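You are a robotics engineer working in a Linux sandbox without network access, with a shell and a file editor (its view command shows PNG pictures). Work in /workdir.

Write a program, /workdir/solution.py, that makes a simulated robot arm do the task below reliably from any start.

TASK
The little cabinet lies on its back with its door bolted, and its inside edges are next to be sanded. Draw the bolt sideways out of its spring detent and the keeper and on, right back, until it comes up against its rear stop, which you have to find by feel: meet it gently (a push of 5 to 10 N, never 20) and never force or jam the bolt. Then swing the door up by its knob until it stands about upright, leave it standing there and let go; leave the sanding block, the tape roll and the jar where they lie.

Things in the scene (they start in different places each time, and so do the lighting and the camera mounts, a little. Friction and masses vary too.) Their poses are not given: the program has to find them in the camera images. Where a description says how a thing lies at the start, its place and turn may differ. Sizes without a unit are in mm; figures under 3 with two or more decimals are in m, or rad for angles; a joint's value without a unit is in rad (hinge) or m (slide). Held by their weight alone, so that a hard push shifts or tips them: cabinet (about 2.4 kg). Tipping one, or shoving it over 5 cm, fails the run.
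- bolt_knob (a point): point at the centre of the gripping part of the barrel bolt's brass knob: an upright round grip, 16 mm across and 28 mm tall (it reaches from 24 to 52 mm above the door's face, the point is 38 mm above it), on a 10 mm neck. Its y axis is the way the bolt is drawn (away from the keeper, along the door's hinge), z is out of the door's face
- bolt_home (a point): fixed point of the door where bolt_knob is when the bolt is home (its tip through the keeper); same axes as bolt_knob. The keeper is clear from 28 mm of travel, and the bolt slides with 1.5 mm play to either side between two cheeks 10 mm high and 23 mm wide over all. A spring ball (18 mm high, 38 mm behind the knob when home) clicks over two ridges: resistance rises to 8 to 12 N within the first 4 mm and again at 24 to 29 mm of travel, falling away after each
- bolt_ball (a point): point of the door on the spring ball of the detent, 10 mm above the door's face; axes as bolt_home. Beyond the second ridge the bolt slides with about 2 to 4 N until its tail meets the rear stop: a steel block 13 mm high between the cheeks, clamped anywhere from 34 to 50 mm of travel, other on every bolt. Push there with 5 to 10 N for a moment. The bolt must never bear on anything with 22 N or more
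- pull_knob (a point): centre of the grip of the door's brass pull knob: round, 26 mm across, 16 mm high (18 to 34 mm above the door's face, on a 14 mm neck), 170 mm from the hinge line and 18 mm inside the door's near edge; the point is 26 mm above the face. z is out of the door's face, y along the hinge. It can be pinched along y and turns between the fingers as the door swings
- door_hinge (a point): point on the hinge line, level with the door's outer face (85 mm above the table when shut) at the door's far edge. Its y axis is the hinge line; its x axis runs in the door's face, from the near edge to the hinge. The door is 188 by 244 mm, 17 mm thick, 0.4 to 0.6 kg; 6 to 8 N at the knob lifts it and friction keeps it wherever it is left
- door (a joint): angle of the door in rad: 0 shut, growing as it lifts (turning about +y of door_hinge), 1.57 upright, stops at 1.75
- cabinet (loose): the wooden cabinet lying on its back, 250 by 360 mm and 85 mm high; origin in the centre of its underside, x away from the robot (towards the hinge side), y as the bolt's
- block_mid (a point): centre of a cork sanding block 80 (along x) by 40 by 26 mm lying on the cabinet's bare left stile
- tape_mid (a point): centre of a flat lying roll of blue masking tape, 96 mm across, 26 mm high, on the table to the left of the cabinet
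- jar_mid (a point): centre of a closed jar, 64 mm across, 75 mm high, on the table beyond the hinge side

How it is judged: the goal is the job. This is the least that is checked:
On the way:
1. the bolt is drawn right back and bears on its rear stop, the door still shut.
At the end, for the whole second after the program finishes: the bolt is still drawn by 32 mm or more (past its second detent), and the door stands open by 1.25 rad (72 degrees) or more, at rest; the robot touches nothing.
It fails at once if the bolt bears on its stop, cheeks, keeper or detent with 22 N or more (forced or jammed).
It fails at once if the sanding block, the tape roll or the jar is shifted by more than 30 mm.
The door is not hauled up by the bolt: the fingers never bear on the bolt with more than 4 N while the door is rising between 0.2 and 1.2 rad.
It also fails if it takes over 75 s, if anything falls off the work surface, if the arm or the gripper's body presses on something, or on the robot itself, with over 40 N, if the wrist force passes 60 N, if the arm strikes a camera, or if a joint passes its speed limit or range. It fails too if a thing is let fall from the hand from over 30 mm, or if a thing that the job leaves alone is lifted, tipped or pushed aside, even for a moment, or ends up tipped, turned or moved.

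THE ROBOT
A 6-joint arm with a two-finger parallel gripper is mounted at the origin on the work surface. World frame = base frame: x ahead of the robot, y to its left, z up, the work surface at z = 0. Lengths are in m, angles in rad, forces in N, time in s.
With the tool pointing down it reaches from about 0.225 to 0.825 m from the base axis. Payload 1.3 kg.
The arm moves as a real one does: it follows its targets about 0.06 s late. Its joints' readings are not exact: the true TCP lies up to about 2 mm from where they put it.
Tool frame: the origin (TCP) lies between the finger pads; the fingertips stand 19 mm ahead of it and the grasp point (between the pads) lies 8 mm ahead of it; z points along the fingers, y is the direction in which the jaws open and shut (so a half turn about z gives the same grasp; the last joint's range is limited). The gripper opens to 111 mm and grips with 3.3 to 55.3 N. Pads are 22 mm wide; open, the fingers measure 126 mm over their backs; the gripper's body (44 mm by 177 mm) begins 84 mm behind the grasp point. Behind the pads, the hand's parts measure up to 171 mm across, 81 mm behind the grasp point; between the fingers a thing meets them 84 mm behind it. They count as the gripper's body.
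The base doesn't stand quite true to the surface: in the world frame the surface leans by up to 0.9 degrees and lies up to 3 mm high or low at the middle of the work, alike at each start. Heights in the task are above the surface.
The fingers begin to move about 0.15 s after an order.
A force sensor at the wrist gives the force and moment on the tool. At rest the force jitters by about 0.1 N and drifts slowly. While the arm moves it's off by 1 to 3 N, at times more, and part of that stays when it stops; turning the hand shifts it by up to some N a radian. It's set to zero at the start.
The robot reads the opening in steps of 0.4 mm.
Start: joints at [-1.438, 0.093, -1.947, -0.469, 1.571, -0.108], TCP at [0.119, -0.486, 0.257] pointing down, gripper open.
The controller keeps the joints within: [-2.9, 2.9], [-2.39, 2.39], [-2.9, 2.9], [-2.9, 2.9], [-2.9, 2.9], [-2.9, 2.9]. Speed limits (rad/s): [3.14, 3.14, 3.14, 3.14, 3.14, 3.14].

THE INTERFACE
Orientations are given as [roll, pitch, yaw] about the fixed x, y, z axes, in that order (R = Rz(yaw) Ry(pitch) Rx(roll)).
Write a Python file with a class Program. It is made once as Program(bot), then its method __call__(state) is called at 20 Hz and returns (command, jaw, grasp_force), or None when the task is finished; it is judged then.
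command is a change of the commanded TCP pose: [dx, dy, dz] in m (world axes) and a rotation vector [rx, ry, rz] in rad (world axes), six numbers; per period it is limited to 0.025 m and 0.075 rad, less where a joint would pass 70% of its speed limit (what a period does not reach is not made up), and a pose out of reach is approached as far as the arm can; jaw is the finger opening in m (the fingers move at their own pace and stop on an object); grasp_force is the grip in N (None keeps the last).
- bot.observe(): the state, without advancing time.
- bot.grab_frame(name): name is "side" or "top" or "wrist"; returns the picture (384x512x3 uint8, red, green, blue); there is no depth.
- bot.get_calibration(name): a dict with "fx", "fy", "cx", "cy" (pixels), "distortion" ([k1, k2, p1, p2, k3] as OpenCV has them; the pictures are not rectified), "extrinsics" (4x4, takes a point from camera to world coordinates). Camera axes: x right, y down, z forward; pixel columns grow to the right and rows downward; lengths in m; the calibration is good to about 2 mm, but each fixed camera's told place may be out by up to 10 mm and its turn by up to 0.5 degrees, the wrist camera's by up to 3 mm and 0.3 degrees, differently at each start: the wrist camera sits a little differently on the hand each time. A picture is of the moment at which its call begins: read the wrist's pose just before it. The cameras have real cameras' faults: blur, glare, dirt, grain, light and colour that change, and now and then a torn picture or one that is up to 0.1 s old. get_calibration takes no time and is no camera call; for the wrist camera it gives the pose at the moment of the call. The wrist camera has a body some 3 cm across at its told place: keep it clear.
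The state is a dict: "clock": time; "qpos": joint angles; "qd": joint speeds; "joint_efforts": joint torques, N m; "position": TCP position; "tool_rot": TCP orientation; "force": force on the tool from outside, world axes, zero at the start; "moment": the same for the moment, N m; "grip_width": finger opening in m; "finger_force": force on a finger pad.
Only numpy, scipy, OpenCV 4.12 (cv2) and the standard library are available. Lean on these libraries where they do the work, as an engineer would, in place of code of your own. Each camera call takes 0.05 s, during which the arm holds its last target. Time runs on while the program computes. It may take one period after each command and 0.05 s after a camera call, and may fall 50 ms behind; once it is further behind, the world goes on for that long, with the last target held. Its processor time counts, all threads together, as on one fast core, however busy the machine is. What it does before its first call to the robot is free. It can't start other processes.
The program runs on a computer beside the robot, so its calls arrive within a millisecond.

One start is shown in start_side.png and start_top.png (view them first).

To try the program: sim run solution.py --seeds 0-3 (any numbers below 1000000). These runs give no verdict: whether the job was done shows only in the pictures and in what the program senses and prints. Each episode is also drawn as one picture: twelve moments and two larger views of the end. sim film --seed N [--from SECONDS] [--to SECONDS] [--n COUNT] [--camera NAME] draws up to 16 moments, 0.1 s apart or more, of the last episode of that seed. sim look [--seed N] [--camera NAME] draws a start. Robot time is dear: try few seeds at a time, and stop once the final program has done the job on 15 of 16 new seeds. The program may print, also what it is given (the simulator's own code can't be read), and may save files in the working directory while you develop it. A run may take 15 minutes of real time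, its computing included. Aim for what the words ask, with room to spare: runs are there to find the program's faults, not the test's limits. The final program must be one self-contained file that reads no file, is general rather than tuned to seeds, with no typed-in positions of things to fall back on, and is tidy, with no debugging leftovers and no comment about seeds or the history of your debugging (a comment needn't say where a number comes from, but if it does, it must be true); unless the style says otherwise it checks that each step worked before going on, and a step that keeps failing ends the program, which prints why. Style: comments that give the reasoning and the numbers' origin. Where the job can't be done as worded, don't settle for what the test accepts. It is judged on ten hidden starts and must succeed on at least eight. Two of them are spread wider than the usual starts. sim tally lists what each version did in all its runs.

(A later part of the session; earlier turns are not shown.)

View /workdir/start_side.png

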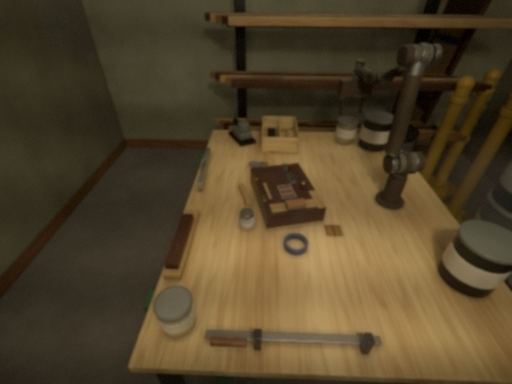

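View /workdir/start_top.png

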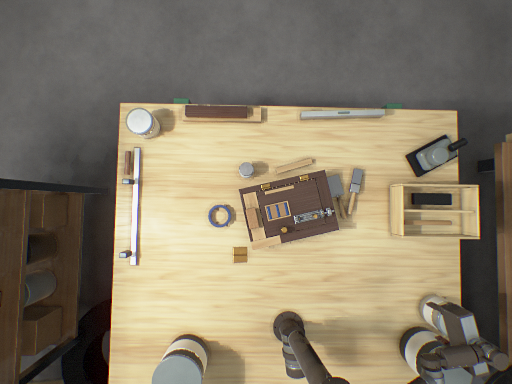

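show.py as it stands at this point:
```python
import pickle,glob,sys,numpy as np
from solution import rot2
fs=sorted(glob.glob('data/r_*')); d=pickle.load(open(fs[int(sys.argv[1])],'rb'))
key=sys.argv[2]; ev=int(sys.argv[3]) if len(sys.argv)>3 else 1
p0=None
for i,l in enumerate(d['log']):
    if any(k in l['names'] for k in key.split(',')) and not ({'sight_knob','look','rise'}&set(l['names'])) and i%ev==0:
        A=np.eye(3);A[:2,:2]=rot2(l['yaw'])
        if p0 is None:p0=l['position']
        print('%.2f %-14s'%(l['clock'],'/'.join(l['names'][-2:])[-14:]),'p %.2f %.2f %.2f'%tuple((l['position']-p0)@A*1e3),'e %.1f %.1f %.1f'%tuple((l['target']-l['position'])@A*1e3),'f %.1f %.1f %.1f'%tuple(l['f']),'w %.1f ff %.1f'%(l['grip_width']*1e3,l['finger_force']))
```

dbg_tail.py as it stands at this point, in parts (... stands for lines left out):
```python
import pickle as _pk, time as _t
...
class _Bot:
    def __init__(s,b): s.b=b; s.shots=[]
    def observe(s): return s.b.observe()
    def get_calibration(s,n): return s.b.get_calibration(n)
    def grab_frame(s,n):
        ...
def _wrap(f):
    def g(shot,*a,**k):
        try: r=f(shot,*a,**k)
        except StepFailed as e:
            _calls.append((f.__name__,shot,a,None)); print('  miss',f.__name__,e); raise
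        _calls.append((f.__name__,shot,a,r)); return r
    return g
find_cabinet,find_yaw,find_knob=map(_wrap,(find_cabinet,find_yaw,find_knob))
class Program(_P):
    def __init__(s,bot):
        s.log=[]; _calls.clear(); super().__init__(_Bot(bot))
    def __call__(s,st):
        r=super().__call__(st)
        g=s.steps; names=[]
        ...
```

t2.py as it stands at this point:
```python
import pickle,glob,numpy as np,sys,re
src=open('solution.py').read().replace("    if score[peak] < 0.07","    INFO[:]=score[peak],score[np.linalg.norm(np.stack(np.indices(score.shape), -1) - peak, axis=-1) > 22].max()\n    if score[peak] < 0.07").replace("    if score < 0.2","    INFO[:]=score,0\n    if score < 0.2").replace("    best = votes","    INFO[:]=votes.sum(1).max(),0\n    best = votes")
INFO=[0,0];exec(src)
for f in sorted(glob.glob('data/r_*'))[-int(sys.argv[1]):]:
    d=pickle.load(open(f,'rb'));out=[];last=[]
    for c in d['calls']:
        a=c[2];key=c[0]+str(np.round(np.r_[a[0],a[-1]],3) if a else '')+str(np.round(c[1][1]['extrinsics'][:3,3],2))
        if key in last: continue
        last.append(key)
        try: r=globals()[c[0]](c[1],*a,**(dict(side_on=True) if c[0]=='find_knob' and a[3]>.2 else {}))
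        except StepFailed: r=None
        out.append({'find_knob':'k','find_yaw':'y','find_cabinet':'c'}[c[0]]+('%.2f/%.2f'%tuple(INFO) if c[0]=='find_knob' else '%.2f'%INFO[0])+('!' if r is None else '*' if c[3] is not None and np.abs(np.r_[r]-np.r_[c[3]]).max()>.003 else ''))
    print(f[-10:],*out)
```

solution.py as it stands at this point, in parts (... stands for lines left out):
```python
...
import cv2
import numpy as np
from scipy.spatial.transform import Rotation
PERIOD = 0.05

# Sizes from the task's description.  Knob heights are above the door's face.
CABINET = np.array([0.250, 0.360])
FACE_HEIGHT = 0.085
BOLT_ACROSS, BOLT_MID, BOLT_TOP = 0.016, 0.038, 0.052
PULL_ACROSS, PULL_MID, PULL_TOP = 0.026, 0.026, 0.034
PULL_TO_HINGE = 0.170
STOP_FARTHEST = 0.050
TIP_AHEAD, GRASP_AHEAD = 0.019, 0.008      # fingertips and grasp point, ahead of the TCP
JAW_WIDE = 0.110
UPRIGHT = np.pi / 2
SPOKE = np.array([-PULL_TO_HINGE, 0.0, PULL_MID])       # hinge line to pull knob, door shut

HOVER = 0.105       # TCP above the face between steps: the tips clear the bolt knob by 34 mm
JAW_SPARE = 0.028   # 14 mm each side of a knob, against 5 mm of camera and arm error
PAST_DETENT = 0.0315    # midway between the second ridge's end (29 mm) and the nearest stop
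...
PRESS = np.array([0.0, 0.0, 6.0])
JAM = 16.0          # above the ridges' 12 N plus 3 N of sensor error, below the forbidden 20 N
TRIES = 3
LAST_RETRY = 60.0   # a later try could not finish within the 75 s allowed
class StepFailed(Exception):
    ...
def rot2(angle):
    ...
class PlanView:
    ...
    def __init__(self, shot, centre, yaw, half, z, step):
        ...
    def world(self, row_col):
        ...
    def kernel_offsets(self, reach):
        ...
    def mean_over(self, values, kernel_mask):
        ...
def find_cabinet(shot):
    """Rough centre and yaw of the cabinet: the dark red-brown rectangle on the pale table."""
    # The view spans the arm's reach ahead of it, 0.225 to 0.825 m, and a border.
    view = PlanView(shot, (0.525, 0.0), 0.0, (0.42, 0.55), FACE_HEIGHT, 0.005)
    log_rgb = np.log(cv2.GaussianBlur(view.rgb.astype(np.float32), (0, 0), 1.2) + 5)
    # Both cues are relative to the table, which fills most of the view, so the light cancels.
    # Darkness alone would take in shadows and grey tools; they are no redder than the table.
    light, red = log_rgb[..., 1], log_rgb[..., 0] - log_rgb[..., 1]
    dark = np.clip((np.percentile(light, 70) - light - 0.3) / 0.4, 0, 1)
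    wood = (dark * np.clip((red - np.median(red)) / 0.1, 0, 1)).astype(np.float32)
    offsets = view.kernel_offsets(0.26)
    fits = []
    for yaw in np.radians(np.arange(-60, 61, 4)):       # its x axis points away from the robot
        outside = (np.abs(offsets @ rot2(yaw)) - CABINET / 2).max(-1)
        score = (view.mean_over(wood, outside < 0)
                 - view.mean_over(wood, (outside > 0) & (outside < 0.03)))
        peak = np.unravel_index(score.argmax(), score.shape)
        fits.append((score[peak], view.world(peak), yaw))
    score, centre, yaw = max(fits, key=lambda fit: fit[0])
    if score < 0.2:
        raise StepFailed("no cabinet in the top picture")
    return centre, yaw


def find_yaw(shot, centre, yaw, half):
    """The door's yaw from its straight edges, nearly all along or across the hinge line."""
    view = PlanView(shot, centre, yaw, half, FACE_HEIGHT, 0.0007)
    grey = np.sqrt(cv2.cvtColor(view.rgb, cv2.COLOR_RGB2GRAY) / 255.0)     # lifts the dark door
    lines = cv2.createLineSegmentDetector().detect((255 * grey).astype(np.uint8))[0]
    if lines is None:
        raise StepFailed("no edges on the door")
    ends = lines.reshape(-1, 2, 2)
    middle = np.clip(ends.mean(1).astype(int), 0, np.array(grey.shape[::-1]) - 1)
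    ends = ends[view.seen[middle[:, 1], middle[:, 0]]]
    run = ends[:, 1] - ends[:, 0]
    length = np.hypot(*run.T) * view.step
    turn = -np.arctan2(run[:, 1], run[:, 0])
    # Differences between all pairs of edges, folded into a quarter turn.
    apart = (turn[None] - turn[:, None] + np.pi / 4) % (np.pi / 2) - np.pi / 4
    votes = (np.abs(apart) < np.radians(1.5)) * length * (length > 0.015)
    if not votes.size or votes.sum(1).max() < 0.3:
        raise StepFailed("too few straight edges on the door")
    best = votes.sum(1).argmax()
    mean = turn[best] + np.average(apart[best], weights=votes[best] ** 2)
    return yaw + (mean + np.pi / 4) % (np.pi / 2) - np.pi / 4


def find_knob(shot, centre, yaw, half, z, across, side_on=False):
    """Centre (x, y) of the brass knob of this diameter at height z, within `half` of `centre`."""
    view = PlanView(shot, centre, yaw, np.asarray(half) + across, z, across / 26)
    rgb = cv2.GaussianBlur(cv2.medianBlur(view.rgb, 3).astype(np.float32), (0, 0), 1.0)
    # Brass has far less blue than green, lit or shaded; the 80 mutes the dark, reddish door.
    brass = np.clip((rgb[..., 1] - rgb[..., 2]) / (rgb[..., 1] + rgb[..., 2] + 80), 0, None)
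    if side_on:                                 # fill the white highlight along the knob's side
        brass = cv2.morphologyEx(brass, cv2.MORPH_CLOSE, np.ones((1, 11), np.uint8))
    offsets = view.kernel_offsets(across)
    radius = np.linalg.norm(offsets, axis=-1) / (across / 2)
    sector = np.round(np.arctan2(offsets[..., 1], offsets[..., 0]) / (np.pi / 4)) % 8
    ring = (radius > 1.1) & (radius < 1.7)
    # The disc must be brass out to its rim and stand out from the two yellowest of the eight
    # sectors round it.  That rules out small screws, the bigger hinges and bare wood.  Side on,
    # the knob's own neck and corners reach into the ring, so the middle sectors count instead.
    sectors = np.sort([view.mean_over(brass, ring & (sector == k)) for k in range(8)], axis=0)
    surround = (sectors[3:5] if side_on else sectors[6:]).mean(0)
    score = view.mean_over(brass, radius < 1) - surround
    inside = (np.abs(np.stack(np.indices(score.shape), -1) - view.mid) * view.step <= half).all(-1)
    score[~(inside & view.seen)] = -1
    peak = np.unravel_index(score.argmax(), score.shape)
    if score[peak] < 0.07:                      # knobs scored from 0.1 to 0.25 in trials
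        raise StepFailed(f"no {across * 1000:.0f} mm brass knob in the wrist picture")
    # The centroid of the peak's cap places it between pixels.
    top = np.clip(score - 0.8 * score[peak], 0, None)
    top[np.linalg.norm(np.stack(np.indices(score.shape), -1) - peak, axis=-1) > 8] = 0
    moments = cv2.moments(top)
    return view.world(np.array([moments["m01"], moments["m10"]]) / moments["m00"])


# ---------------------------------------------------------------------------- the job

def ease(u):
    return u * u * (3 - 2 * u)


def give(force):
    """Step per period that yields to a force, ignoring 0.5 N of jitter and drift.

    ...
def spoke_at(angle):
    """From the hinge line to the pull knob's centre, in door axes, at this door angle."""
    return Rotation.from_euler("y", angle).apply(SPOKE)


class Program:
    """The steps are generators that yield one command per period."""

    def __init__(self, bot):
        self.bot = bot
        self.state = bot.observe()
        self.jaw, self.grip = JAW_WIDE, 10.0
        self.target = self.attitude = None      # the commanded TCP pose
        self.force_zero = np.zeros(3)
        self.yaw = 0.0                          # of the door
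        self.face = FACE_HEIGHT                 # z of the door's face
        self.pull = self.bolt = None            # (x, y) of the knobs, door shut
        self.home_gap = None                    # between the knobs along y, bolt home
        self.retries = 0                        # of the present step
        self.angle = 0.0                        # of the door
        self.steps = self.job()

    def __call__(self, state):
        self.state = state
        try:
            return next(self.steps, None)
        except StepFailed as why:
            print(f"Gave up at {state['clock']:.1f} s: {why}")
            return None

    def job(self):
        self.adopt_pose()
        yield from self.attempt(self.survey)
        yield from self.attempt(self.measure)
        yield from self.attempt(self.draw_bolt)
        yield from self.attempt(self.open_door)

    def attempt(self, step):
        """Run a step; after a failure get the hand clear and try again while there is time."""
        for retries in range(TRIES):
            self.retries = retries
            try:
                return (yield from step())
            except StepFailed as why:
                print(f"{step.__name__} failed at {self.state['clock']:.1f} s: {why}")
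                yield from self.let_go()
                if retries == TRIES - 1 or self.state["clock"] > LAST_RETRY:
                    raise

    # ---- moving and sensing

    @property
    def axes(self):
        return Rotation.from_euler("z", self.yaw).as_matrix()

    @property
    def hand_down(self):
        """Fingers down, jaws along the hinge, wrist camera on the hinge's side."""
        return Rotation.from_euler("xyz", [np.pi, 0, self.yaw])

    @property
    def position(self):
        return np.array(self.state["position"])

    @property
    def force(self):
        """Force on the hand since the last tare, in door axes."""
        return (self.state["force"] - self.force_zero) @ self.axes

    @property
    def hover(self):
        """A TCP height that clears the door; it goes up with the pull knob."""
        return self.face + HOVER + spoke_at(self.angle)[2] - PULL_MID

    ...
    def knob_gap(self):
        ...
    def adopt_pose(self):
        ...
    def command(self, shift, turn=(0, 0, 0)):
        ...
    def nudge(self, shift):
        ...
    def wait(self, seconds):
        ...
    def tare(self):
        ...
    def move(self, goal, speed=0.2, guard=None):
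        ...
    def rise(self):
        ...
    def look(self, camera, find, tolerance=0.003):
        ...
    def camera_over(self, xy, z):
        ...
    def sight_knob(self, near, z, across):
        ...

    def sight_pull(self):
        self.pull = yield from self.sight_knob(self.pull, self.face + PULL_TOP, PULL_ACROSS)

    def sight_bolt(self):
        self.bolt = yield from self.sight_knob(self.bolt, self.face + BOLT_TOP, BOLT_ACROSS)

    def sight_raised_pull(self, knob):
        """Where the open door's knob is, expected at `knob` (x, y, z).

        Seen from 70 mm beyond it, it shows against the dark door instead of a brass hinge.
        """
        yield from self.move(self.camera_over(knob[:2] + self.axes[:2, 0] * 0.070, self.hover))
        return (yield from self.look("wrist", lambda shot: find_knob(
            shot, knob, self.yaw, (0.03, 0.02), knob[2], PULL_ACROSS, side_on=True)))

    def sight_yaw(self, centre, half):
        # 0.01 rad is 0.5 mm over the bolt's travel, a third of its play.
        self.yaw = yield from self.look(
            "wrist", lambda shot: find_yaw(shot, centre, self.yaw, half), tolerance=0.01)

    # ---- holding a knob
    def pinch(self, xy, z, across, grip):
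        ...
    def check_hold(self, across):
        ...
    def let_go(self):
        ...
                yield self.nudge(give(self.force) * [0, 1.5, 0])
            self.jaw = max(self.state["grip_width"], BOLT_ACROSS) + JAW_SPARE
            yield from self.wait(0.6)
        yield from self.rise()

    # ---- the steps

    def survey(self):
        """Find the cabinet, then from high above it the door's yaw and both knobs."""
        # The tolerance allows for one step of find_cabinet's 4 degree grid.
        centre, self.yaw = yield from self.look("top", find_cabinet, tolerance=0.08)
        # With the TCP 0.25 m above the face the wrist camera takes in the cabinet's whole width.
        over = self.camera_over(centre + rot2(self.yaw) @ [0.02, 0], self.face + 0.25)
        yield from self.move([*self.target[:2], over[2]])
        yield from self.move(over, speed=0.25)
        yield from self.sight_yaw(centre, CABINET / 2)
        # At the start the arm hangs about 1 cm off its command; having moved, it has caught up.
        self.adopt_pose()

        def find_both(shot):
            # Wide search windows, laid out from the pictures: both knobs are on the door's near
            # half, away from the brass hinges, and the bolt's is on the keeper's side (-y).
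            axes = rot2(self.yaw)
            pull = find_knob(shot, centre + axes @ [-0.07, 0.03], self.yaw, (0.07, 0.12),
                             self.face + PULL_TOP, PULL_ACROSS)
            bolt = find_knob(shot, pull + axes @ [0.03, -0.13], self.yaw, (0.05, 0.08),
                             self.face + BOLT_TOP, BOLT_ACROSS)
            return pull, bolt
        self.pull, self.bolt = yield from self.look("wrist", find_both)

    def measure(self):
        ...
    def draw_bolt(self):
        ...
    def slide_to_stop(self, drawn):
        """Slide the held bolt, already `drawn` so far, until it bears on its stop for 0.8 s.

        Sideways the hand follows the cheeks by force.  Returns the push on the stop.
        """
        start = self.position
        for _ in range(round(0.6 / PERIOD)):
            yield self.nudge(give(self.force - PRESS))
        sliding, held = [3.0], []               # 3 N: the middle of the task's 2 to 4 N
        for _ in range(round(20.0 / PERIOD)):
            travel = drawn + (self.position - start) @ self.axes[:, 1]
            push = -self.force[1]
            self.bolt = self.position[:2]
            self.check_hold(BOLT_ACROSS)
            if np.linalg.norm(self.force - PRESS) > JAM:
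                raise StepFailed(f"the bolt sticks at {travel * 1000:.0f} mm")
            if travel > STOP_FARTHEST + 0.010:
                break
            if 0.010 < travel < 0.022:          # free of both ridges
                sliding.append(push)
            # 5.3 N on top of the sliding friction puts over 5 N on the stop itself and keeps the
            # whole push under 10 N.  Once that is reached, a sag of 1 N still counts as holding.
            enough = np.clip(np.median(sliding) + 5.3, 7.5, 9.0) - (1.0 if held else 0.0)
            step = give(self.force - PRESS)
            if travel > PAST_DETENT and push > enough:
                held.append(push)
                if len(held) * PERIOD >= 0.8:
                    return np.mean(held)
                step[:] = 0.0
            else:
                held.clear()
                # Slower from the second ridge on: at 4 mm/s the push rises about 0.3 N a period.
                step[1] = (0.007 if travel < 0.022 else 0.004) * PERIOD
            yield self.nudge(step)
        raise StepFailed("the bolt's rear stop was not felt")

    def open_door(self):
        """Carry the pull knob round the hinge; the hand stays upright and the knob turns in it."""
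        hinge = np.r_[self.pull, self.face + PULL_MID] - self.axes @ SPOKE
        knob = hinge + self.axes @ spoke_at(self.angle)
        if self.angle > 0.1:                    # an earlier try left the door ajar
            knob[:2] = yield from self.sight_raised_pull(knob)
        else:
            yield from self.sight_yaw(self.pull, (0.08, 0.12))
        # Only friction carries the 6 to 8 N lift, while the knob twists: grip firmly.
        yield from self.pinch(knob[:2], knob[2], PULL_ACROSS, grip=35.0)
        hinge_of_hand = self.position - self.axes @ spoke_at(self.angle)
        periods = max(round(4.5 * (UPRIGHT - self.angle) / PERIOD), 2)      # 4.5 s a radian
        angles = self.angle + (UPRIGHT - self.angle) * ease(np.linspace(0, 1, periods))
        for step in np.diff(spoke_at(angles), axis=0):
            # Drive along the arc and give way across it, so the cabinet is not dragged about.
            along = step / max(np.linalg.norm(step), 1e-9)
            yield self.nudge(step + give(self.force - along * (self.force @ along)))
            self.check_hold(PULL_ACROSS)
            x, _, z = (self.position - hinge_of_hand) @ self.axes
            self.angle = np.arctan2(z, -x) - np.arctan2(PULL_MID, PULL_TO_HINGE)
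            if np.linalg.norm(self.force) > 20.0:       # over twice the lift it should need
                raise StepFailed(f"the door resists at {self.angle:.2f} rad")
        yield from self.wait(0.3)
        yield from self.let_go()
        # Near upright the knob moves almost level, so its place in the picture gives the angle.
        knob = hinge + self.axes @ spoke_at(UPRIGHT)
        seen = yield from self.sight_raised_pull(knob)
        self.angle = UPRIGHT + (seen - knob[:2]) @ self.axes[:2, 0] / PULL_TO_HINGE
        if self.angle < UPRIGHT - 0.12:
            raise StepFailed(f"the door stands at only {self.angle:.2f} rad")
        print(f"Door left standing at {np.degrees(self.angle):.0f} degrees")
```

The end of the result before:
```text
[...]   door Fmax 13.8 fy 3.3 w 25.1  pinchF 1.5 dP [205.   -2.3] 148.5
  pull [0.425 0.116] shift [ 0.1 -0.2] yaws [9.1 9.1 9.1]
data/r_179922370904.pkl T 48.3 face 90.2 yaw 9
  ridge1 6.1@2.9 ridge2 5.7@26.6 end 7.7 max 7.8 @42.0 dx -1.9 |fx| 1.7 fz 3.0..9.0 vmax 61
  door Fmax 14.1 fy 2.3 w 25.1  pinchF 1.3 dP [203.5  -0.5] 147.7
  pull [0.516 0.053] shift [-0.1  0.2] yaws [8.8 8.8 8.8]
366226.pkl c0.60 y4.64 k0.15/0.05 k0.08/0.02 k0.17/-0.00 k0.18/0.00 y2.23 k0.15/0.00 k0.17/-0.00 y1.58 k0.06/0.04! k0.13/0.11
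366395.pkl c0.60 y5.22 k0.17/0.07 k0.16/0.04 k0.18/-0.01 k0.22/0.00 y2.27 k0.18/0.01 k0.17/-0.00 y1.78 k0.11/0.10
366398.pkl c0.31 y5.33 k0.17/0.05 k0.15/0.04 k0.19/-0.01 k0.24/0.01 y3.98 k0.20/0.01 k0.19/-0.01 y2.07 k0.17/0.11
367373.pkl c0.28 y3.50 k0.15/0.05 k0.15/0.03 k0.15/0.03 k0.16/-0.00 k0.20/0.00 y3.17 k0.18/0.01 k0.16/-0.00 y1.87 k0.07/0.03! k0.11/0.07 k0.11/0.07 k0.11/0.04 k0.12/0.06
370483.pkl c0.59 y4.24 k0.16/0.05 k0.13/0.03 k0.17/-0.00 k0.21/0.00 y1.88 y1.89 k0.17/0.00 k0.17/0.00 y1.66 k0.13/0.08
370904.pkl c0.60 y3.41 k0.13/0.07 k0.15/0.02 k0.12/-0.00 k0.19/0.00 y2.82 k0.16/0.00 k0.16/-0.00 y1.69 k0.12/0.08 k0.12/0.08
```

```bash
cd /workdir; python3 - <<'E'
import pickle,glob,numpy as np,cv2
ims=[]
for f in sorted(glob.glob('data/r_*'))[-6:]:
    d=pickle.load(open(f,'rb'))
    ims.append([c for c in d['calls'] if c[0]=='find_knob' and c[2][3]>.2][0][1][0])
d=pickle.load(open(glob.glob('data/r_*366226*')[0],'rb'));ims.append(d['calls'][4][1][0])
d=pickle.load(open(glob.glob('data/r_*367373*')[0],'rb'));ims.append(d['calls'][0][1][0]);ims.append(d['calls'][-1][1][0])
cv2.imwrite('pics/z.png',np.vstack([np.hstack(ims[i:i+3]) for i in (0,3,6)])[...,::-1])
E
```

View /workdir/pics/z.png

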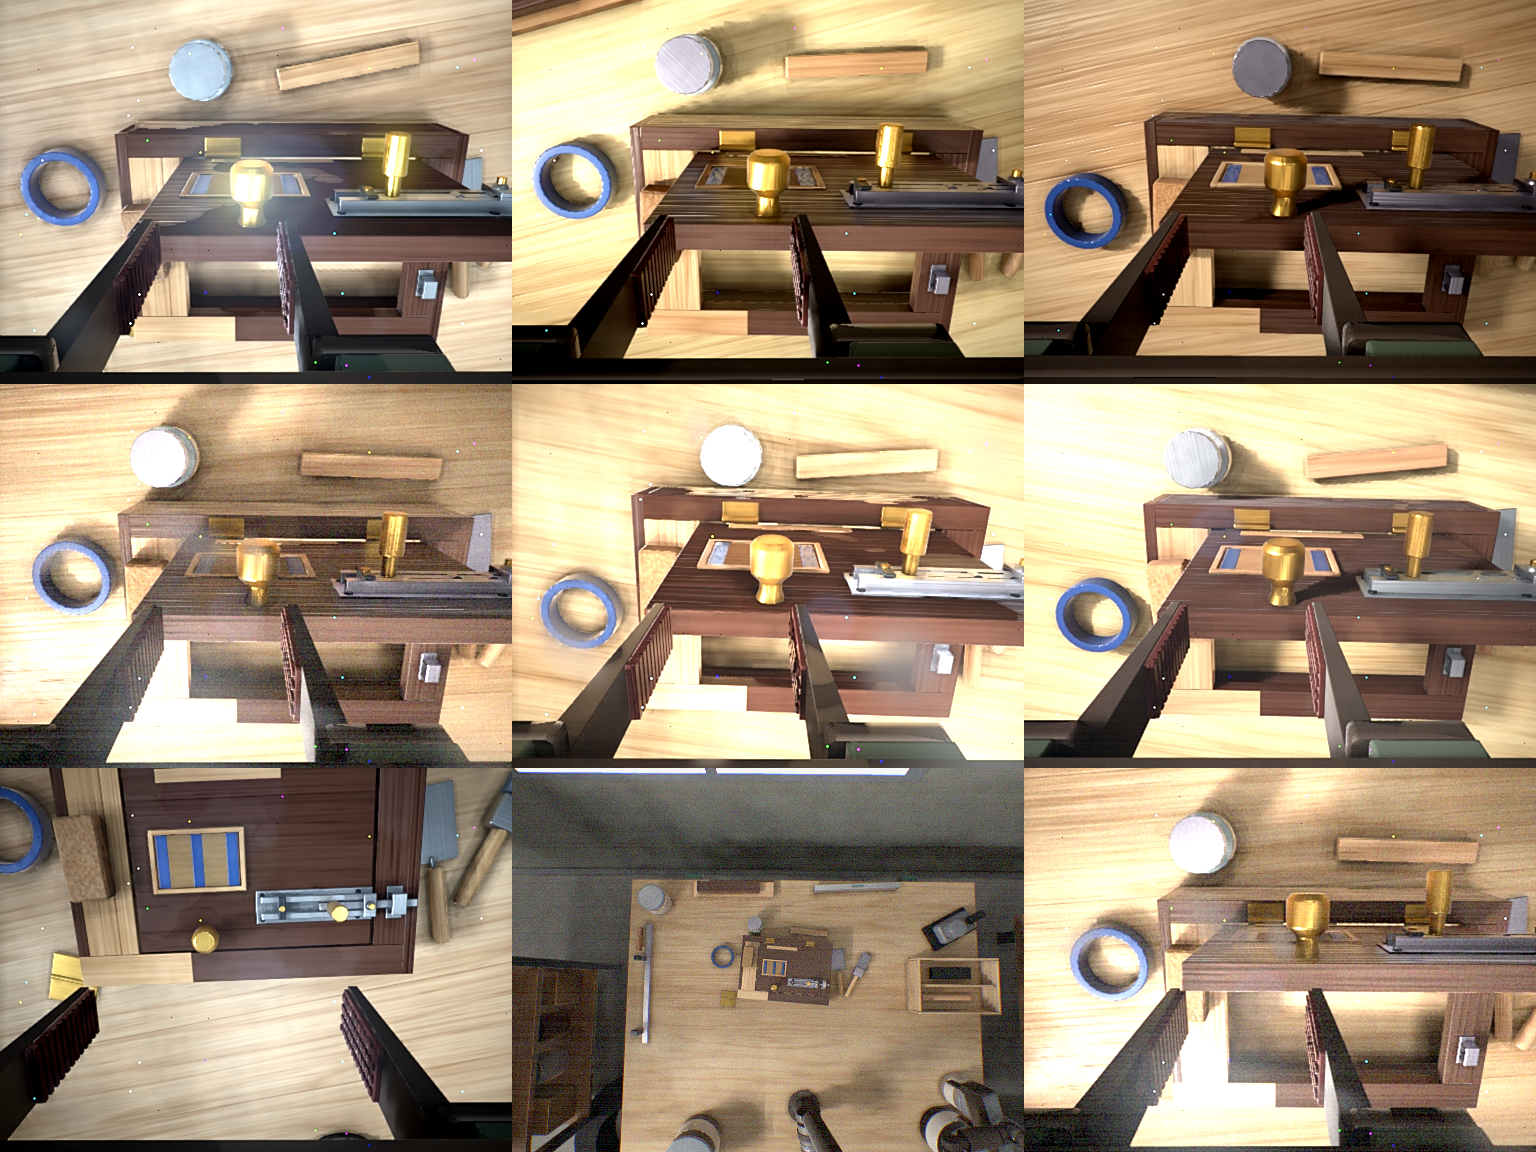

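```bash
cd /workdir; python3 - <<'E'
s=open('solution.py').read()
def rep(a,b):
    global s
    assert s.count(a)==1,a
    s=s.replace(a,b)
rep(", side_on=False):","):")
rep('''    if side_on:                                 # fill the white highlight along the knob's side
        brass = cv2.morphologyEx(brass, cv2.MORPH_CLOSE, np.ones((1, 11), np.uint8))
''','')
rep('''  Side on,
    # the knob's own neck and corners reach into the ring, so the middle sectors count instead.
''','\n')
rep('''    surround = (sectors[3:5] if side_on else sectors[6:]).mean(0)
    score = view.mean_over(brass, radius < 1) - surround
''','''    score = view.mean_over(brass, radius < 1) - sectors[-2:].mean(0)
''')
rep("if score[peak] < 0.07:                      # knobs scored from 0.1 to 0.25 in trials","if score[peak] < 0.05:                      # a knob measures about 0.15, half that in glare")
rep("np.clip((red - np.median(red)) / 0.1, 0, 1)","np.clip((red - np.median(red) + 0.03) / 0.1, 0, 1)")
rep("    if score < 0.2:\n","    if score < 0.15:                            # the cabinet measures 0.3 to 0.7\n")
rep('''

# ---------------------------------------------------------------------------- the job''','''

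def find_door_edge(shot, centre, yaw, z):
    """How far beyond `centre` the standing door's inner top edge is, seen from straight above:
    there the red-brown door ends and the cabinet's pale inside begins."""
    view = PlanView(shot, centre, yaw, (0.07, 0.04), z, 0.001)
    log_rgb = np.log(cv2.blur(view.rgb.astype(np.float32), (5, 1)) + 10)
    red = np.median(log_rgb[..., 0] - log_rgb[..., 1], axis=1)       # one value per mm of x
    # The door's edge, 17 mm thick, lies above the row; at least 25 mm of inside lies below it.
    rows = np.arange(30, len(red) - 25)
    contrast = np.array([red[row - 12:row].mean() - red[row:row + 25].mean() for row in rows])
    if contrast.max() < 0.06:                   # the edge measures about 0.2
        raise StepFailed("no standing door in the wrist picture")
    return (view.mid[0] - rows[contrast.argmax()]) * view.step


# ---------------------------------------------------------------------------- the job''')
a=s.index('    def sight_raised_pull');b=s.index('    def sight_yaw(')
s=s[:a]+s[b:]
rep('''        if self.angle > 0.1:                    # an earlier try left the door ajar
            knob[:2] = yield from self.sight_raised_pull(knob)
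        else:
''','''        if not self.retries:                    # later tries go on from where the door was left
''')
a=s.index('        # Near upright the knob moves');b=s.index('        print(f"Door left')
s=s[:a]+'''        # See that it stays up.  Near upright its free edge moves almost level.
        edge = hinge + self.axes @ [-DOOR_THICK, 0, DOOR_WIDE]
        yield from self.move(self.camera_over(edge[:2], self.hover))
        beyond = yield from self.look(
            "wrist", lambda shot: find_door_edge(shot, edge, self.yaw, edge[2]))
        self.angle = UPRIGHT + beyond / DOOR_WIDE
        if self.angle < UPRIGHT - 0.15:         # half way to the 1.25 rad that is needed
            raise StepFailed(f"the door stands at only {self.angle:.2f} rad")
'''+s[b:]
rep("PULL_TO_HINGE = 0.170\n","PULL_TO_HINGE = 0.170\nDOOR_WIDE, DOOR_THICK = 0.188, 0.017\n")
rep('''        yield from self.attempt(self.survey)
        yield from self.attempt(self.measure)
''','''        yield from self.attempt(self.locate)
''')
rep('''    def survey(self):''','''    def locate(self):
        """The close look checks the survey, so a failure in either starts both afresh."""
        yield from self.survey()
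        yield from self.measure()

    def survey(self):''')
rep('''        # The tolerance allows for one step of find_cabinet's 4 degree grid.
        centre, self.yaw = yield from self.look("top", find_cabinet, tolerance=0.08)
''','''        if self.centre is None:                 # only once: from then on the arm is in the way
            # The tolerance allows for one step of find_cabinet's 4 degree grid.
            self.centre, self.yaw = yield from self.look("top", find_cabinet, tolerance=0.08)
        centre = self.centre
''')
rep("        self.yaw = 0.0                          # of the door\n","        self.centre = None                      # (x, y) of the cabinet, roughly\n        self.yaw = 0.0                          # of the door\n")
open('solution.py','w').write(s)
t=open('dbg_tail.py').read().replace("find_cabinet,find_yaw,find_knob","find_cabinet,find_yaw,find_knob,find_door_edge")
open('dbg_tail.py','w').write(t)
E
cat > t2.py <<'E'
import pickle,glob,numpy as np,sys,re
src=open('solution.py').read().replace("    if score[peak] <","    INFO[:]=score[peak],score[np.linalg.norm(np.stack(np.indices(score.shape), -1) - peak, axis=-1) > 22].max()\n    if score[peak] <").replace("    if score < 0.","    INFO[:]=score,0\n    if score < 0.").replace("    best = votes","    INFO[:]=votes.sum(1).max(),0\n    best = votes").replace("    if contrast.max","    INFO[:]=contrast.max(),0\n    if contrast.max")
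INFO=[0,0];exec(src)
for f in sorted(glob.glob('data/r_*'))[-int(sys.argv[1]):]:
    d=pickle.load(open(f,'rb'));out=[];last=[]
    for c in d['calls']:
        a=c[2];key=c[0]+str(np.round(np.r_[a[0],a[-1]],3) if a else '')+str(np.round(c[1][1]['extrinsics'][:3,3],2))
        if key in last: continue
        last.append(key)
        if c[0]=='find_knob' and a[3]>.2:
            if np.linalg.norm(c[1][1]['extrinsics'][:2,3]-a[0][:2])>.02: continue
            c=('find_door_edge',c[1],None,None);a=(a[0][:2]+rot2(a[1])@[-.043,0],a[1],a[3]+.018)
        try: r=globals()[c[0]](c[1],*a)
        except StepFailed: r=None
        out.append(c[0][5]+('%.2f/%.2f'%tuple(INFO) if c[0]=='find_knob' else '%.2f'%INFO[0])+('!' if r is None else '*%.3f'%np.abs(np.r_[r]-np.r_[c[3]]).max() if c[3] is not None and np.abs(np.r_[r]-np.r_[c[3]]).max()>.003 else '')+(' %s'%r if c[0][5]=='d' else ''))
    print(f[-10:],*out)
E
python3 t2.py 12
```

```text
322175.pkl c0.49*0.070 y6.07 k0.16/0.02 k0.15/0.03 k0.20/0.00 y3.31 k0.16/0.00 k0.19/0.00
340075.pkl c0.49*0.070 y6.13 k0.16/0.02 k0.15/0.03 k0.19/-0.01 k0.20/0.00 y3.11 k0.17/0.00 k0.18/-0.00 y2.94
353897.pkl c0.57 y4.65 k0.16/0.05 k0.17/0.03 k0.18/-0.00 k0.22/0.00 y2.51 k0.19/0.00 k0.18/-0.00 y1.78 d0.18 0.003
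354345.pkl c0.42*0.070 y5.33 k0.17/0.05*0.063 k0.01/0.01! y5.19 k0.15/0.06 k0.14/0.04 k0.19/-0.01 k0.24/0.01 y4.01 k0.20/0.01 k0.19/-0.01 y2.04 d0.28 0.005 d0.29 0.005
354527.pkl c0.61*0.040 y4.31 k0.15/0.07 k0.12/0.03 k0.12/0.03 k0.16/-0.00 k0.19/0.00 y1.73 k0.16/-0.00 k0.16/0.00 y1.63 d0.13 0.002 d0.13 0.002 d0.13 -0.002
354597.pkl c0.61 y5.22 k0.17/0.07 k0.16/0.04 k0.18/-0.00 k0.22/0.00 y2.23 k0.18/0.01 k0.17/-0.00 y1.89 d0.16 0.005 d0.16 0.005 d0.16 -0.002
366226.pkl c0.60 y4.64 k0.15/0.05 k0.08/0.02 k0.17/-0.00 k0.18/0.00 y2.23 k0.15/0.00 k0.17/-0.00 y1.58
366395.pkl c0.61 y5.22 k0.17/0.07 k0.16/0.04 k0.18/-0.01 k0.22/0.00 y2.27 k0.18/0.01 k0.17/-0.00 y1.78
366398.pkl c0.42*0.070 y5.33 k0.17/0.05 k0.15/0.04 k0.19/-0.01 k0.24/0.01 y3.98 k0.20/0.01 k0.19/-0.01 y2.07
367373.pkl c0.37 y3.50 k0.15/0.05 k0.15/0.03 k0.15/0.03 k0.16/-0.00 k0.20/0.00 y3.17 k0.18/0.01 k0.16/-0.00 y1.87
370483.pkl c0.58*0.045 y4.24 k0.16/0.05 k0.13/0.03 k0.17/-0.00 k0.21/0.00 y1.88 y1.89 k0.17/0.00 k0.17/0.00 y1.66
370904.pkl c0.58*0.140 y3.41 k0.13/0.07 k0.15/0.02 k0.12/-0.00 k0.19/0.00 y2.82 k0.16/0.00 k0.16/-0.00 y1.69
```

```bash
cd /workdir; cat solution.py dbg_tail.py > fault.py; cat >> fault.py <<'E'
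_Q=Program
class Program(_Q):
    n=0;m=0
    def check_hold(s,across):
        if across==BOLT_ACROSS:
            s.n+=1
            if s.n==70: raise StepFailed('injected')
        elif s.angle>.7 and not s.m:
            s.m=1; raise StepFailed('injected')
        super().check_hold(across)
E
sim run fault.py --seeds 10-10; python3 summ.py 1; sed -n 1,175p solution.py
```

```text
seed 10: ran (62.15 s, 0.25 s of it while the program computed)
  peaks (forces smoothed over 0.04 s; joint_speed as a share of its limit): {'wrist_N': 14.75, 'joint_speed': 0.32}
  printed:
    draw_bolt failed at 20.6 s: injected
    Bolt drawn 47.7 mm, pushed on its stop with 8.2 N
    open_door failed at 48.4 s: injected
    Door left standing at 90 degrees
    data/r_179922383511.pkl
seed 10 drawn, picture: /workdir/pics/film_15_10.png
1 run
data/r_179922383511.pkl T 60.8 face 89.8 yaw -13
  ridge1 5.9@2.6 ridge2 5.6@26.4 end 8.2 max 8.4 @48.3 dx 0.8 |fx| 4.2 fz -4.7..10.8 vmax 44
  door Fmax 14.6 fy 2.9 w 24.7  pinchF 1.0 dP [190.8   2.8] 146.3
  pull [0.475 0.035] shift [0.1 0.6] yaws [-12.6 -12.6 -12.8]
"""Draw the cabinet's bolt back to its rear stop, then stand its door upright.

The top camera finds the cabinet roughly, the wrist camera finds its direction and both
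knobs, and a touch on the pull knob gives the height.  The hand points down throughout and
pinches both knobs along the hinge line.  Units are m, rad, N and s.

"Door axes" are those of the shut door: x towards the hinge, y the way the bolt is drawn, z up.
"""
import cv2
import numpy as np
from scipy.spatial.transform import Rotation

PERIOD = 0.05

# Sizes from the task's description.  Knob heights are above the door's face.
CABINET = np.array([0.250, 0.360])
FACE_HEIGHT = 0.085
BOLT_ACROSS, BOLT_MID, BOLT_TOP = 0.016, 0.038, 0.052
PULL_ACROSS, PULL_MID, PULL_TOP = 0.026, 0.026, 0.034
PULL_TO_HINGE = 0.170
DOOR_WIDE, DOOR_THICK = 0.188, 0.017
STOP_FARTHEST = 0.050
TIP_AHEAD, GRASP_AHEAD = 0.019, 0.008      # fingertips and grasp point, ahead of the TCP
JAW_WIDE = 0.110
UPRIGHT = np.pi / 2
SPOKE = np.array([-PULL_TO_HINGE, 0.0, PULL_MID])       # hinge line to pull knob, door shut

HOVER = 0.105       # TCP above the face between steps: the tips clear the bolt knob by 34 mm
JAW_SPARE = 0.028   # 14 mm each side of a knob, against 5 mm of camera and arm error
PAST_DETENT = 0.0315    # midway between the second ridge's end (29 mm) and the nearest stop
# The detent can drag the cabinet over the table.  Pressing down on the bolt adds to the
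# cabinet's friction and keeps the door shut; 6 N is far from the 22 N the bolt may bear.
PRESS = np.array([0.0, 0.0, 6.0])
JAM = 16.0          # above the ridges' 12 N plus 3 N of sensor error, below the forbidden 20 N
TRIES = 3
LAST_RETRY = 60.0   # a later try could not finish within the 75 s allowed


class StepFailed(Exception):
    """A step did not work; the message says why."""


# ---------------------------------------------------------------------------- vision

def rot2(angle):
    return np.array([[np.cos(angle), -np.sin(angle)], [np.sin(angle), np.cos(angle)]])


class PlanView:
    """A picture redrawn to scale on the level plane at height z.

    Up is the direction `yaw`, and the view reaches `half` (x, y) to each side of `centre`.
    """

    def __init__(self, shot, centre, yaw, half, z, step):
        image, cal = shot
        self.step, self.centre, self.axes = step, np.asarray(centre)[:2], rot2(yaw)
        self.mid = np.round(np.asarray(half) / step).astype(int)
        xy = self.world(np.stack(np.indices(2 * self.mid + 1), -1))
        pose = np.asarray(cal["extrinsics"])
        rays = (np.dstack([xy, np.full(xy.shape[:2], z)]) - pose[:3, 3]) @ pose[:3, :3]
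        # Written out because cv2.projectPoints also builds a Jacobian for every pixel.
        u, v = rays[..., 0] / rays[..., 2], rays[..., 1] / rays[..., 2]
        k1, k2, p1, p2, k3 = cal["distortion"]
        r2 = u * u + v * v
        radial = 1 + r2 * (k1 + r2 * (k2 + r2 * k3))
        col = cal["cx"] + cal["fx"] * (u * radial + 2 * p1 * u * v + p2 * (r2 + 2 * u * u))
        row = cal["cy"] + cal["fy"] * (v * radial + 2 * p2 * u * v + p1 * (r2 + 2 * v * v))
        self.rgb = cv2.remap(image, col.astype(np.float32), row.astype(np.float32),
                             cv2.INTER_LINEAR, borderMode=cv2.BORDER_REPLICATE)
        self.seen = (col > 2) & (col < image.shape[1] - 3) & (row > 2) & (row < image.shape[0] - 3)

    def world(self, row_col):
        return self.centre + ((self.mid - np.asarray(row_col)) * self.step) @ self.axes.T

    def kernel_offsets(self, reach):
        """The (x, y) offset of every pixel of a square filter kernel, in the view's axes."""
        n = int(np.ceil(reach / self.step))
        return -np.stack(np.mgrid[-n:n + 1, -n:n + 1], -1) * self.step

    def mean_over(self, values, kernel_mask):
        kernel = (kernel_mask / kernel_mask.sum()).astype(np.float32)
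        return cv2.filter2D(values, -1, kernel, borderType=cv2.BORDER_REPLICATE)


def find_cabinet(shot):
    """Rough centre and yaw of the cabinet: the dark red-brown rectangle on the pale table."""
    # The view spans the arm's reach ahead of it, 0.225 to 0.825 m, and a border.
    view = PlanView(shot, (0.525, 0.0), 0.0, (0.42, 0.55), FACE_HEIGHT, 0.005)
    log_rgb = np.log(cv2.GaussianBlur(view.rgb.astype(np.float32), (0, 0), 1.2) + 5)
    # Both cues are relative to the table, which fills most of the view, so the light cancels.
    # Darkness alone would take in shadows and grey tools; they are no redder than the table.
    light, red = log_rgb[..., 1], log_rgb[..., 0] - log_rgb[..., 1]
    dark = np.clip((np.percentile(light, 70) - light - 0.3) / 0.4, 0, 1)
    wood = (dark * np.clip((red - np.median(red) + 0.03) / 0.1, 0, 1)).astype(np.float32)
    offsets = view.kernel_offsets(0.26)
    fits = []
    for yaw in np.radians(np.arange(-60, 61, 4)):       # its x axis points away from the robot
        outside = (np.abs(offsets @ rot2(yaw)) - CABINET / 2).max(-1)
        score = (view.mean_over(wood, outside < 0)
                 - view.mean_over(wood, (outside > 0) & (outside < 0.03)))
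        peak = np.unravel_index(score.argmax(), score.shape)
        fits.append((score[peak], view.world(peak), yaw))
    score, centre, yaw = max(fits, key=lambda fit: fit[0])
    if score < 0.15:                            # the cabinet measures 0.3 to 0.7
        raise StepFailed("no cabinet in the top picture")
    return centre, yaw


def find_yaw(shot, centre, yaw, half):
    """The door's yaw from its straight edges, nearly all along or across the hinge line."""
    view = PlanView(shot, centre, yaw, half, FACE_HEIGHT, 0.0007)
    grey = np.sqrt(cv2.cvtColor(view.rgb, cv2.COLOR_RGB2GRAY) / 255.0)     # lifts the dark door
    lines = cv2.createLineSegmentDetector().detect((255 * grey).astype(np.uint8))[0]
    if lines is None:
        raise StepFailed("no edges on the door")
    ends = lines.reshape(-1, 2, 2)
    middle = np.clip(ends.mean(1).astype(int), 0, np.array(grey.shape[::-1]) - 1)
    ends = ends[view.seen[middle[:, 1], middle[:, 0]]]
    run = ends[:, 1] - ends[:, 0]
    length = np.hypot(*run.T) * view.step
    turn = -np.arctan2(run[:, 1], run[:, 0])
    # Differences between all pairs of edges, folded into a quarter turn.
    apart = (turn[None] - turn[:, None] + np.pi / 4) % (np.pi / 2) - np.pi / 4
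    votes = (np.abs(apart) < np.radians(1.5)) * length * (length > 0.015)
    if not votes.size or votes.sum(1).max() < 0.3:
        raise StepFailed("too few straight edges on the door")
    best = votes.sum(1).argmax()
    mean = turn[best] + np.average(apart[best], weights=votes[best] ** 2)
    return yaw + (mean + np.pi / 4) % (np.pi / 2) - np.pi / 4


def find_knob(shot, centre, yaw, half, z, across):
    """Centre (x, y) of the brass knob of this diameter at height z, within `half` of `centre`."""
    view = PlanView(shot, centre, yaw, np.asarray(half) + across, z, across / 26)
    rgb = cv2.GaussianBlur(cv2.medianBlur(view.rgb, 3).astype(np.float32), (0, 0), 1.0)
    # Brass has far less blue than green, lit or shaded; the 80 mutes the dark, reddish door.
    brass = np.clip((rgb[..., 1] - rgb[..., 2]) / (rgb[..., 1] + rgb[..., 2] + 80), 0, None)
    offsets = view.kernel_offsets(across)
    radius = np.linalg.norm(offsets, axis=-1) / (across / 2)
    sector = np.round(np.arctan2(offsets[..., 1], offsets[..., 0]) / (np.pi / 4)) % 8
    ring = (radius > 1.1) & (radius < 1.7)
    # The disc must be brass out to its rim and stand out from the two yellowest of the eight
    # sectors round it.  That rules out small screws, the bigger hinges and bare wood.
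    sectors = np.sort([view.mean_over(brass, ring & (sector == k)) for k in range(8)], axis=0)
    score = view.mean_over(brass, radius < 1) - sectors[-2:].mean(0)
    inside = (np.abs(np.stack(np.indices(score.shape), -1) - view.mid) * view.step <= half).all(-1)
    score[~(inside & view.seen)] = -1
    peak = np.unravel_index(score.argmax(), score.shape)
    if score[peak] < 0.05:                      # a knob measures about 0.15, half that in glare
        raise StepFailed(f"no {across * 1000:.0f} mm brass knob in the wrist picture")
    # The centroid of the peak's cap places it between pixels.
    top = np.clip(score - 0.8 * score[peak], 0, None)
    top[np.linalg.norm(np.stack(np.indices(score.shape), -1) - peak, axis=-1) > 8] = 0
    moments = cv2.moments(top)
    return view.world(np.array([moments["m01"], moments["m10"]]) / moments["m00"])


def find_door_edge(shot, centre, yaw, z):
    """How far beyond `centre` the standing door's inner top edge is, seen from straight above:
    there the red-brown door ends and the cabinet's pale inside begins."""
    view = PlanView(shot, centre, yaw, (0.07, 0.04), z, 0.001)
    log_rgb = np.log(cv2.blur(view.rgb.astype(np.float32), (5, 1)) + 10)
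    red = np.median(log_rgb[..., 0] - log_rgb[..., 1], axis=1)       # one value per mm of x
    # The door's edge, 17 mm thick, lies above the row; at least 25 mm of inside lies below it.
    rows = np.arange(30, len(red) - 25)
    contrast = np.array([red[row - 12:row].mean() - red[row:row + 25].mean() for row in rows])
    if contrast.max() < 0.06:                   # the edge measures about 0.2
        raise StepFailed("no standing door in the wrist picture")
    return (view.mid[0] - rows[contrast.argmax()]) * view.step


# ---------------------------------------------------------------------------- the job

def ease(u):
```

```bash
cd /workdir; python3 show.py -1 draw_bolt 1 > /tmp/o; n=$(grep -n -- ' -4.7 w' /tmp/o | head -1 | cut -d: -f1); sed -n "$((n-16)),$((n+10))p" /tmp/o; echo; tail -32 /tmp/o | awk 'NR%2'
```

```text
33.90 /slide_to_stop p 75.98 25.86 -59.65 e 1.3 3.8 4.6 f 1.5 -2.5 4.9 w 15.4 ff 25.0
33.95 /slide_to_stop p 75.98 26.27 -59.63 e 1.4 3.6 4.5 f 1.5 -2.5 4.4 w 15.4 ff 25.0
34.00 /slide_to_stop p 75.96 26.56 -59.56 e 1.5 3.5 4.2 f 3.1 -2.8 2.1 w 15.4 ff 25.0
34.05 /slide_to_stop p 75.96 26.95 -59.51 e 1.7 3.4 3.9 f 3.8 -3.1 0.5 w 15.4 ff 25.0
34.10 /slide_to_stop p 75.96 27.51 -59.50 e 1.9 3.0 3.5 f 3.6 -3.3 0.1 w 15.4 ff 25.0
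34.15 /slide_to_stop p 75.96 28.10 -59.49 e 2.1 2.6 3.2 f 3.0 -2.9 0.0 w 15.4 ff 25.0
34.20 /slide_to_stop p 75.96 28.65 -59.47 e 2.2 2.3 2.8 f 2.4 -2.7 -0.4 w 15.4 ff 25.0
34.25 /slide_to_stop p 75.96 28.84 -59.47 e 2.3 2.3 2.4 f 2.5 -3.3 -0.8 w 15.4 ff 25.0
34.30 /slide_to_stop p 75.96 28.85 -59.46 e 2.4 2.5 2.1 f 2.1 -3.8 -0.9 w 15.4 ff 25.0
34.35 /slide_to_stop p 75.97 28.87 -59.46 e 2.5 2.6 1.7 f 1.4 -4.1 -1.1 w 15.4 ff 25.0
34.40 /slide_to_stop p 75.99 28.89 -59.46 e 2.5 2.8 1.3 f 0.3 -4.7 -0.9 w 15.4 ff 25.0
34.45 /slide_to_stop p 76.00 28.91 -59.45 e 2.4 3.0 0.9 f -0.6 -5.1 -1.1 w 15.4 ff 25.0
34.50 /slide_to_stop p 76.06 28.93 -59.44 e 2.3 3.2 0.5 f -1.3 -5.8 -1.6 w 15.4 ff 25.0
34.55 /slide_to_stop p 76.25 28.95 -59.39 e 2.1 3.4 0.0 f -1.1 -6.2 -3.0 w 15.4 ff 25.0
34.60 /slide_to_stop p 76.32 28.96 -59.38 e 2.0 3.5 -0.4 f -1.1 -6.1 -3.7 w 15.4 ff 25.0
34.65 /slide_to_stop p 76.35 28.97 -59.37 e 1.9 3.7 -0.8 f -1.4 -6.4 -3.8 w 15.4 ff 25.0
34.70 /slide_to_stop p 76.47 28.98 -59.35 e 1.7 3.9 -1.2 f -1.2 -6.6 -4.7 w 15.4 ff 25.0
34.75 /slide_to_stop p 76.57 28.99 -59.34 e 1.6 4.1 -1.6 f -1.6 -6.9 -4.5 w 15.4 ff 25.0
34.80 /slide_to_stop p 76.96 29.00 -59.34 e 1.1 4.3 -2.0 f -1.2 -6.9 -4.4 w 15.4 ff 25.0
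34.85 /slide_to_stop p 77.27 29.02 -59.36 e 0.8 4.5 -2.4 f -1.6 -7.4 -3.9 w 15.4 ff 25.0
34.90 /slide_to_stop p 77.61 29.03 -59.37 e 0.4 4.7 -2.8 f -1.8 -7.3 -2.9 w 15.4 ff 25.0
34.95 /slide_to_stop p 77.94 29.04 -59.39 e -0.1 4.9 -3.2 f -2.1 -7.1 -2.6 w 15.4 ff 25.0
35.00 /slide_to_stop p 78.27 29.05 -59.40 e -0.5 5.1 -3.6 f -1.8 -7.3 -2.4 w 15.4 ff 25.0
35.05 /slide_to_stop p 78.60 29.07 -59.41 e -0.9 5.2 -4.0 f -1.6 -7.7 -2.3 w 15.4 ff 25.0
35.10 /slide_to_stop p 78.93 29.08 -59.41 e -1.2 5.2 -4.0 f -1.6 -8.4 -1.8 w 15.4 ff 25.0
35.15 /slide_to_stop p 78.94 29.09 -59.45 e -1.2 5.2 -3.9 f -4.0 -8.3 0.3 w 15.4 ff 25.1
35.20 /slide_to_stop p 78.95 29.09 -59.45 e -1.2 5.2 -3.9 f -4.2 -8.3 0.4 w 15.4 ff 25.1

36.05 aw_bolt/let_go p 78.95 29.08 -59.45 e -1.2 2.2 -3.9 f -4.0 -8.3 0.3 w 15.4 ff 25.1
36.15 aw_bolt/let_go p 78.94 29.08 -59.46 e -1.2 1.0 -3.9 f -4.1 -8.2 0.4 w 15.4 ff 25.1
36.25 aw_bolt/let_go p 78.94 29.04 -59.46 e -1.2 -0.1 -3.9 f -4.3 -7.2 0.8 w 15.4 ff 25.0
36.35 aw_bolt/let_go p 78.94 28.99 -59.48 e -1.2 -1.1 -3.9 f -4.4 -6.0 1.3 w 15.4 ff 25.0
36.45 aw_bolt/let_go p 78.95 28.95 -59.49 e -1.2 -2.0 -3.9 f -4.6 -5.4 1.7 w 15.4 ff 25.0
36.55 aw_bolt/let_go p 78.95 28.91 -59.50 e -1.2 -2.7 -3.9 f -4.9 -4.5 2.3 w 15.4 ff 25.0
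36.65 aw_bolt/let_go p 78.95 28.88 -59.51 e -1.2 -3.3 -3.9 f -5.0 -4.1 2.6 w 15.4 ff 25.0
36.75 aw_bolt/let_go p 78.96 28.85 -59.52 e -1.2 -3.8 -3.9 f -5.3 -3.4 2.8 w 15.4 ff 25.0
36.85 aw_bolt/let_go p 78.96 28.83 -59.53 e -1.2 -4.3 -3.9 f -5.4 -2.9 3.1 w 15.4 ff 25.0
36.95 aw_bolt/let_go p 78.96 28.81 -59.53 e -1.2 -4.6 -3.8 f -5.7 -2.6 3.4 w 15.4 ff 25.0
37.05 let_go/wait    p 78.96 28.79 -59.54 e -1.2 -4.8 -3.8 f -5.5 -2.2 3.5 w 15.4 ff 25.0
37.15 let_go/wait    p 78.96 28.78 -59.55 e -1.2 -4.8 -3.8 f -5.8 -2.1 3.5 w 15.4 ff 25.0
37.25 let_go/wait    p 80.00 30.09 -59.17 e -2.3 -6.1 -4.2 f 0.5 -0.4 -0.6 w 18.9 ff 0.0
37.35 let_go/wait    p 80.22 32.56 -58.71 e -2.5 -8.6 -4.7 f -0.1 0.1 -0.0 w 32.4 ff 0.0
37.45 let_go/wait    p 79.64 30.96 -59.47 e -1.9 -7.0 -3.9 f 0.2 0.4 0.5 w 42.5 ff 0.0
37.55 let_go/wait    p 78.79 28.35 -61.17 e -1.1 -4.4 -2.2 f 0.5 0.1 0.3 w 43.6 ff 0.0
```

```bash
cd /workdir; python3 - <<'E'
s=open('solution.py').read()
def rep(a,b,n=1):
    global s
    assert s.count(a)==n,a
    s=s.replace(a,b)
rep('''# cabinet's friction and keeps the door shut; 6 N is far from the 22 N the bolt may bear.
PRESS = np.array([0.0, 0.0, 6.0])
''','''# cabinet's friction and keeps the door shut; 6 to 9 N is far from the 22 N the bolt may bear.
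# It is a band because the arm's joints stick: chasing one value would wind them up.
PRESS = np.array([[0.0, 0.0, 6.0], [0.0, 0.0, 9.0]])
''')
rep("give(self.force - PRESS)","give(self.force_beyond_press)",2)
rep("np.linalg.norm(self.force - PRESS)","np.linalg.norm(self.force_beyond_press)")
rep('''    @property
    def hover(''','''    @property
    def force_beyond_press(self):
        return self.force - np.clip(self.force, *PRESS)

    @property
    def hover(''')
open('solution.py','w').write(s)
E
cat solution.py dbg_tail.py > dbg.py; sim run dbg.py --seeds 100-105 | grep -v 'drawn, pic\|data/'; python3 summ.py 6; python3 t2.py 6
```

```text
seed 100: ran (48.11 s, 0.26 s of it while the program computed)
  peaks (forces smoothed over 0.04 s; joint_speed as a share of its limit): {'wrist_N': 14.36, 'joint_speed': 0.32}
  printed:
    Bolt drawn 38.1 mm, pushed on its stop with 7.8 N
    Door left standing at 91 degrees
seed 101: ran (52.18 s, 0.23 s of it while the program computed)
  peaks (forces smoothed over 0.04 s; joint_speed as a share of its limit): {'wrist_N': 12.13, 'joint_speed': 0.31}
  printed:
    Bolt drawn 49.2 mm, pushed on its stop with 7.7 N
    Door left standing at 91 degrees
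seed 102: ran (51.78 s, 0.23 s of it while the program computed)
  peaks (forces smoothed over 0.04 s; joint_speed as a share of its limit): {'wrist_N': 14.03, 'joint_speed': 0.34}
  printed:
    Bolt drawn 49.4 mm, pushed on its stop with 7.8 N
    Door left standing at 91 degrees
seed 103: ran (49.96 s, 0.26 s of it while the program computed)
  peaks (forces smoothed over 0.04 s; joint_speed as a share of its limit): {'wrist_N': 12.06, 'joint_speed': 0.33}
  printed:
    Bolt drawn 38.2 mm, pushed on its stop with 7.6 N
    Door left standing at 90 degrees
seed 104: ran (48.33 s, 0.23 s of it while the program computed)
  peaks (forces smoothed over 0.04 s; joint_speed as a share of its limit): {'wrist_N': 12.68, 'joint_speed': 0.32}
  printed:
    Bolt drawn 40.1 mm, pushed on its stop with 7.8 N
    Door left standing at 90 degrees
seed 105: ran (51.26 s, 0.26 s of it while the program computed)
  peaks (forces smoothed over 0.04 s; joint_speed as a share of its limit): {'wrist_N': 13.18, 'joint_speed': 0.33}
  printed:
    Bolt drawn 43.4 mm, pushed on its stop with 7.7 N
    Door left standing at 90 degrees
6 run
data/r_179922390488.pkl T 46.8 face 89.4 yaw -16
  ridge1 5.3@2.7 ridge2 5.1@26.4 end 7.8 max 7.9 @39.0 dx 0.4 |fx| 1.2 fz 6.4..9.9 vmax 60
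  door Fmax 15.0 fy 3.8 w 25.1  pinchF 3.0 dP [205.3  -1.7] 149.4
  pull [0.462 0.079] shift [ 0.4 -0.1] yaws [-16.5 -16.5 -16.5]
data/r_179922390891.pkl T 48.6 face 90.3 yaw 12
  ridge1 5.6@2.6 ridge2 5.4@26.6 end 7.5 max 7.7 @38.6 dx 0.7 |fx| 1.8 fz 6.1..11.1 vmax 43
  door Fmax 11.1 fy 4.1 w 25.1  pinchF 1.1 dP [200.3   3.3] 146.7
  pull [0.509 0.029] shift [-0.1 -0.2] yaws [11.6 11.5 11.6]
data/r_179922391088.pkl T 50.4 face 90.2 yaw -7
  ridge1 5.7@2.8 ridge2 5.3@26.6 end 7.8 max 7.9 @50.2 dx 0.5 |fx| 2.0 fz 5.9..11.9 vmax 62
  door Fmax 13.5 fy 1.7 w 25.1  pinchF 0.9 dP [204.1  -1.1] 148.5
  pull [0.501 0.015] shift [ 0.1 -0.1] yaws [-7.5 -7.5 -7.5]
data/r_179922391115.pkl T 50.8 face 90.0 yaw 3
  ridge1 5.1@2.5 ridge2 5.4@26.4 end 7.7 max 7.7 @49.9 dx 0.8 |fx| 1.6 fz 6.1..11.0 vmax 48
  door Fmax 12.5 fy 2.0 w 25.1  pinchF 1.4 dP [201.5   1.9] 147.1
  pull [0.484 0.013] shift [-0.2 -0. ] yaws [2.6 2.7 2.6]
data/r_179922394747.pkl T 47.0 face 89.6 yaw -14
  ridge1 5.6@2.5 ridge2 6.1@26.6 end 7.9 max 7.9 @40.5 dx 0.6 |fx| 1.3 fz 6.1..9.8 vmax 53
  door Fmax 13.7 fy 2.8 w 25.1  pinchF 0.8 dP [200.1   3. ] 147.0
  pull [0.489 0.104] shift [ 0.1 -0.3] yaws [-13.5 -13.4 -13.7]
data/r_179922395608.pkl T 49.9 face 89.9 yaw -0
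  ridge1 6.0@3.5 ridge2 5.8@27.6 end 7.8 max 7.8 @45.0 dx 0.9 |fx| 1.6 fz 5.6..9.8 vmax 60
  door Fmax 13.2 fy 5.5 w 25.1  pinchF 4.5 dP [199.4   2.2] 146.9
  pull [0.512 0.097] shift [0.1 0.3] yaws [-0.2 -0.1 -0.2]
390488.pkl c0.55 y5.90 k0.16/0.08 k0.18/0.04 k0.20/-0.00 k0.23/0.00 y2.88 k0.18/0.00 k0.20/-0.00 y2.29 d0.18 0.003 d0.19 0.003
390891.pkl c0.44 y5.11 k0.15/0.07 k0.18/0.03 k0.18/-0.00 k0.20/0.00 y3.43 k0.16/-0.00 k0.17/-0.00 y1.92 d0.12 0.001
391088.pkl c0.55 y4.11 k0.12/0.06 k0.16/0.03 k0.15/-0.00 k0.17/0.00 y1.98 k0.14/0.01 k0.15/-0.00 y1.63 d0.10 0.004
391115.pkl c0.58 y4.67 k0.17/0.07 k0.18/0.03 k0.19/-0.00 k0.23/0.00 y2.24 k0.19/0.00 k0.18/-0.01 y1.80 d0.21 0.002
394747.pkl c0.59 y4.16 k0.18/0.09 k0.18/0.03 k0.19/-0.01 k0.23/0.00 y2.87 k0.19/0.00 k0.18/-0.01 y1.94 d0.25 0.001
395608.pkl c0.54 y6.49 k0.14/0.06 k0.12/0.02 k0.19/0.00 k0.19/0.00 k0.21/-0.00 y3.56 k0.18/0.00 k0.19/-0.00 y2.13 d0.16 0.001 d0.16 0.001
```

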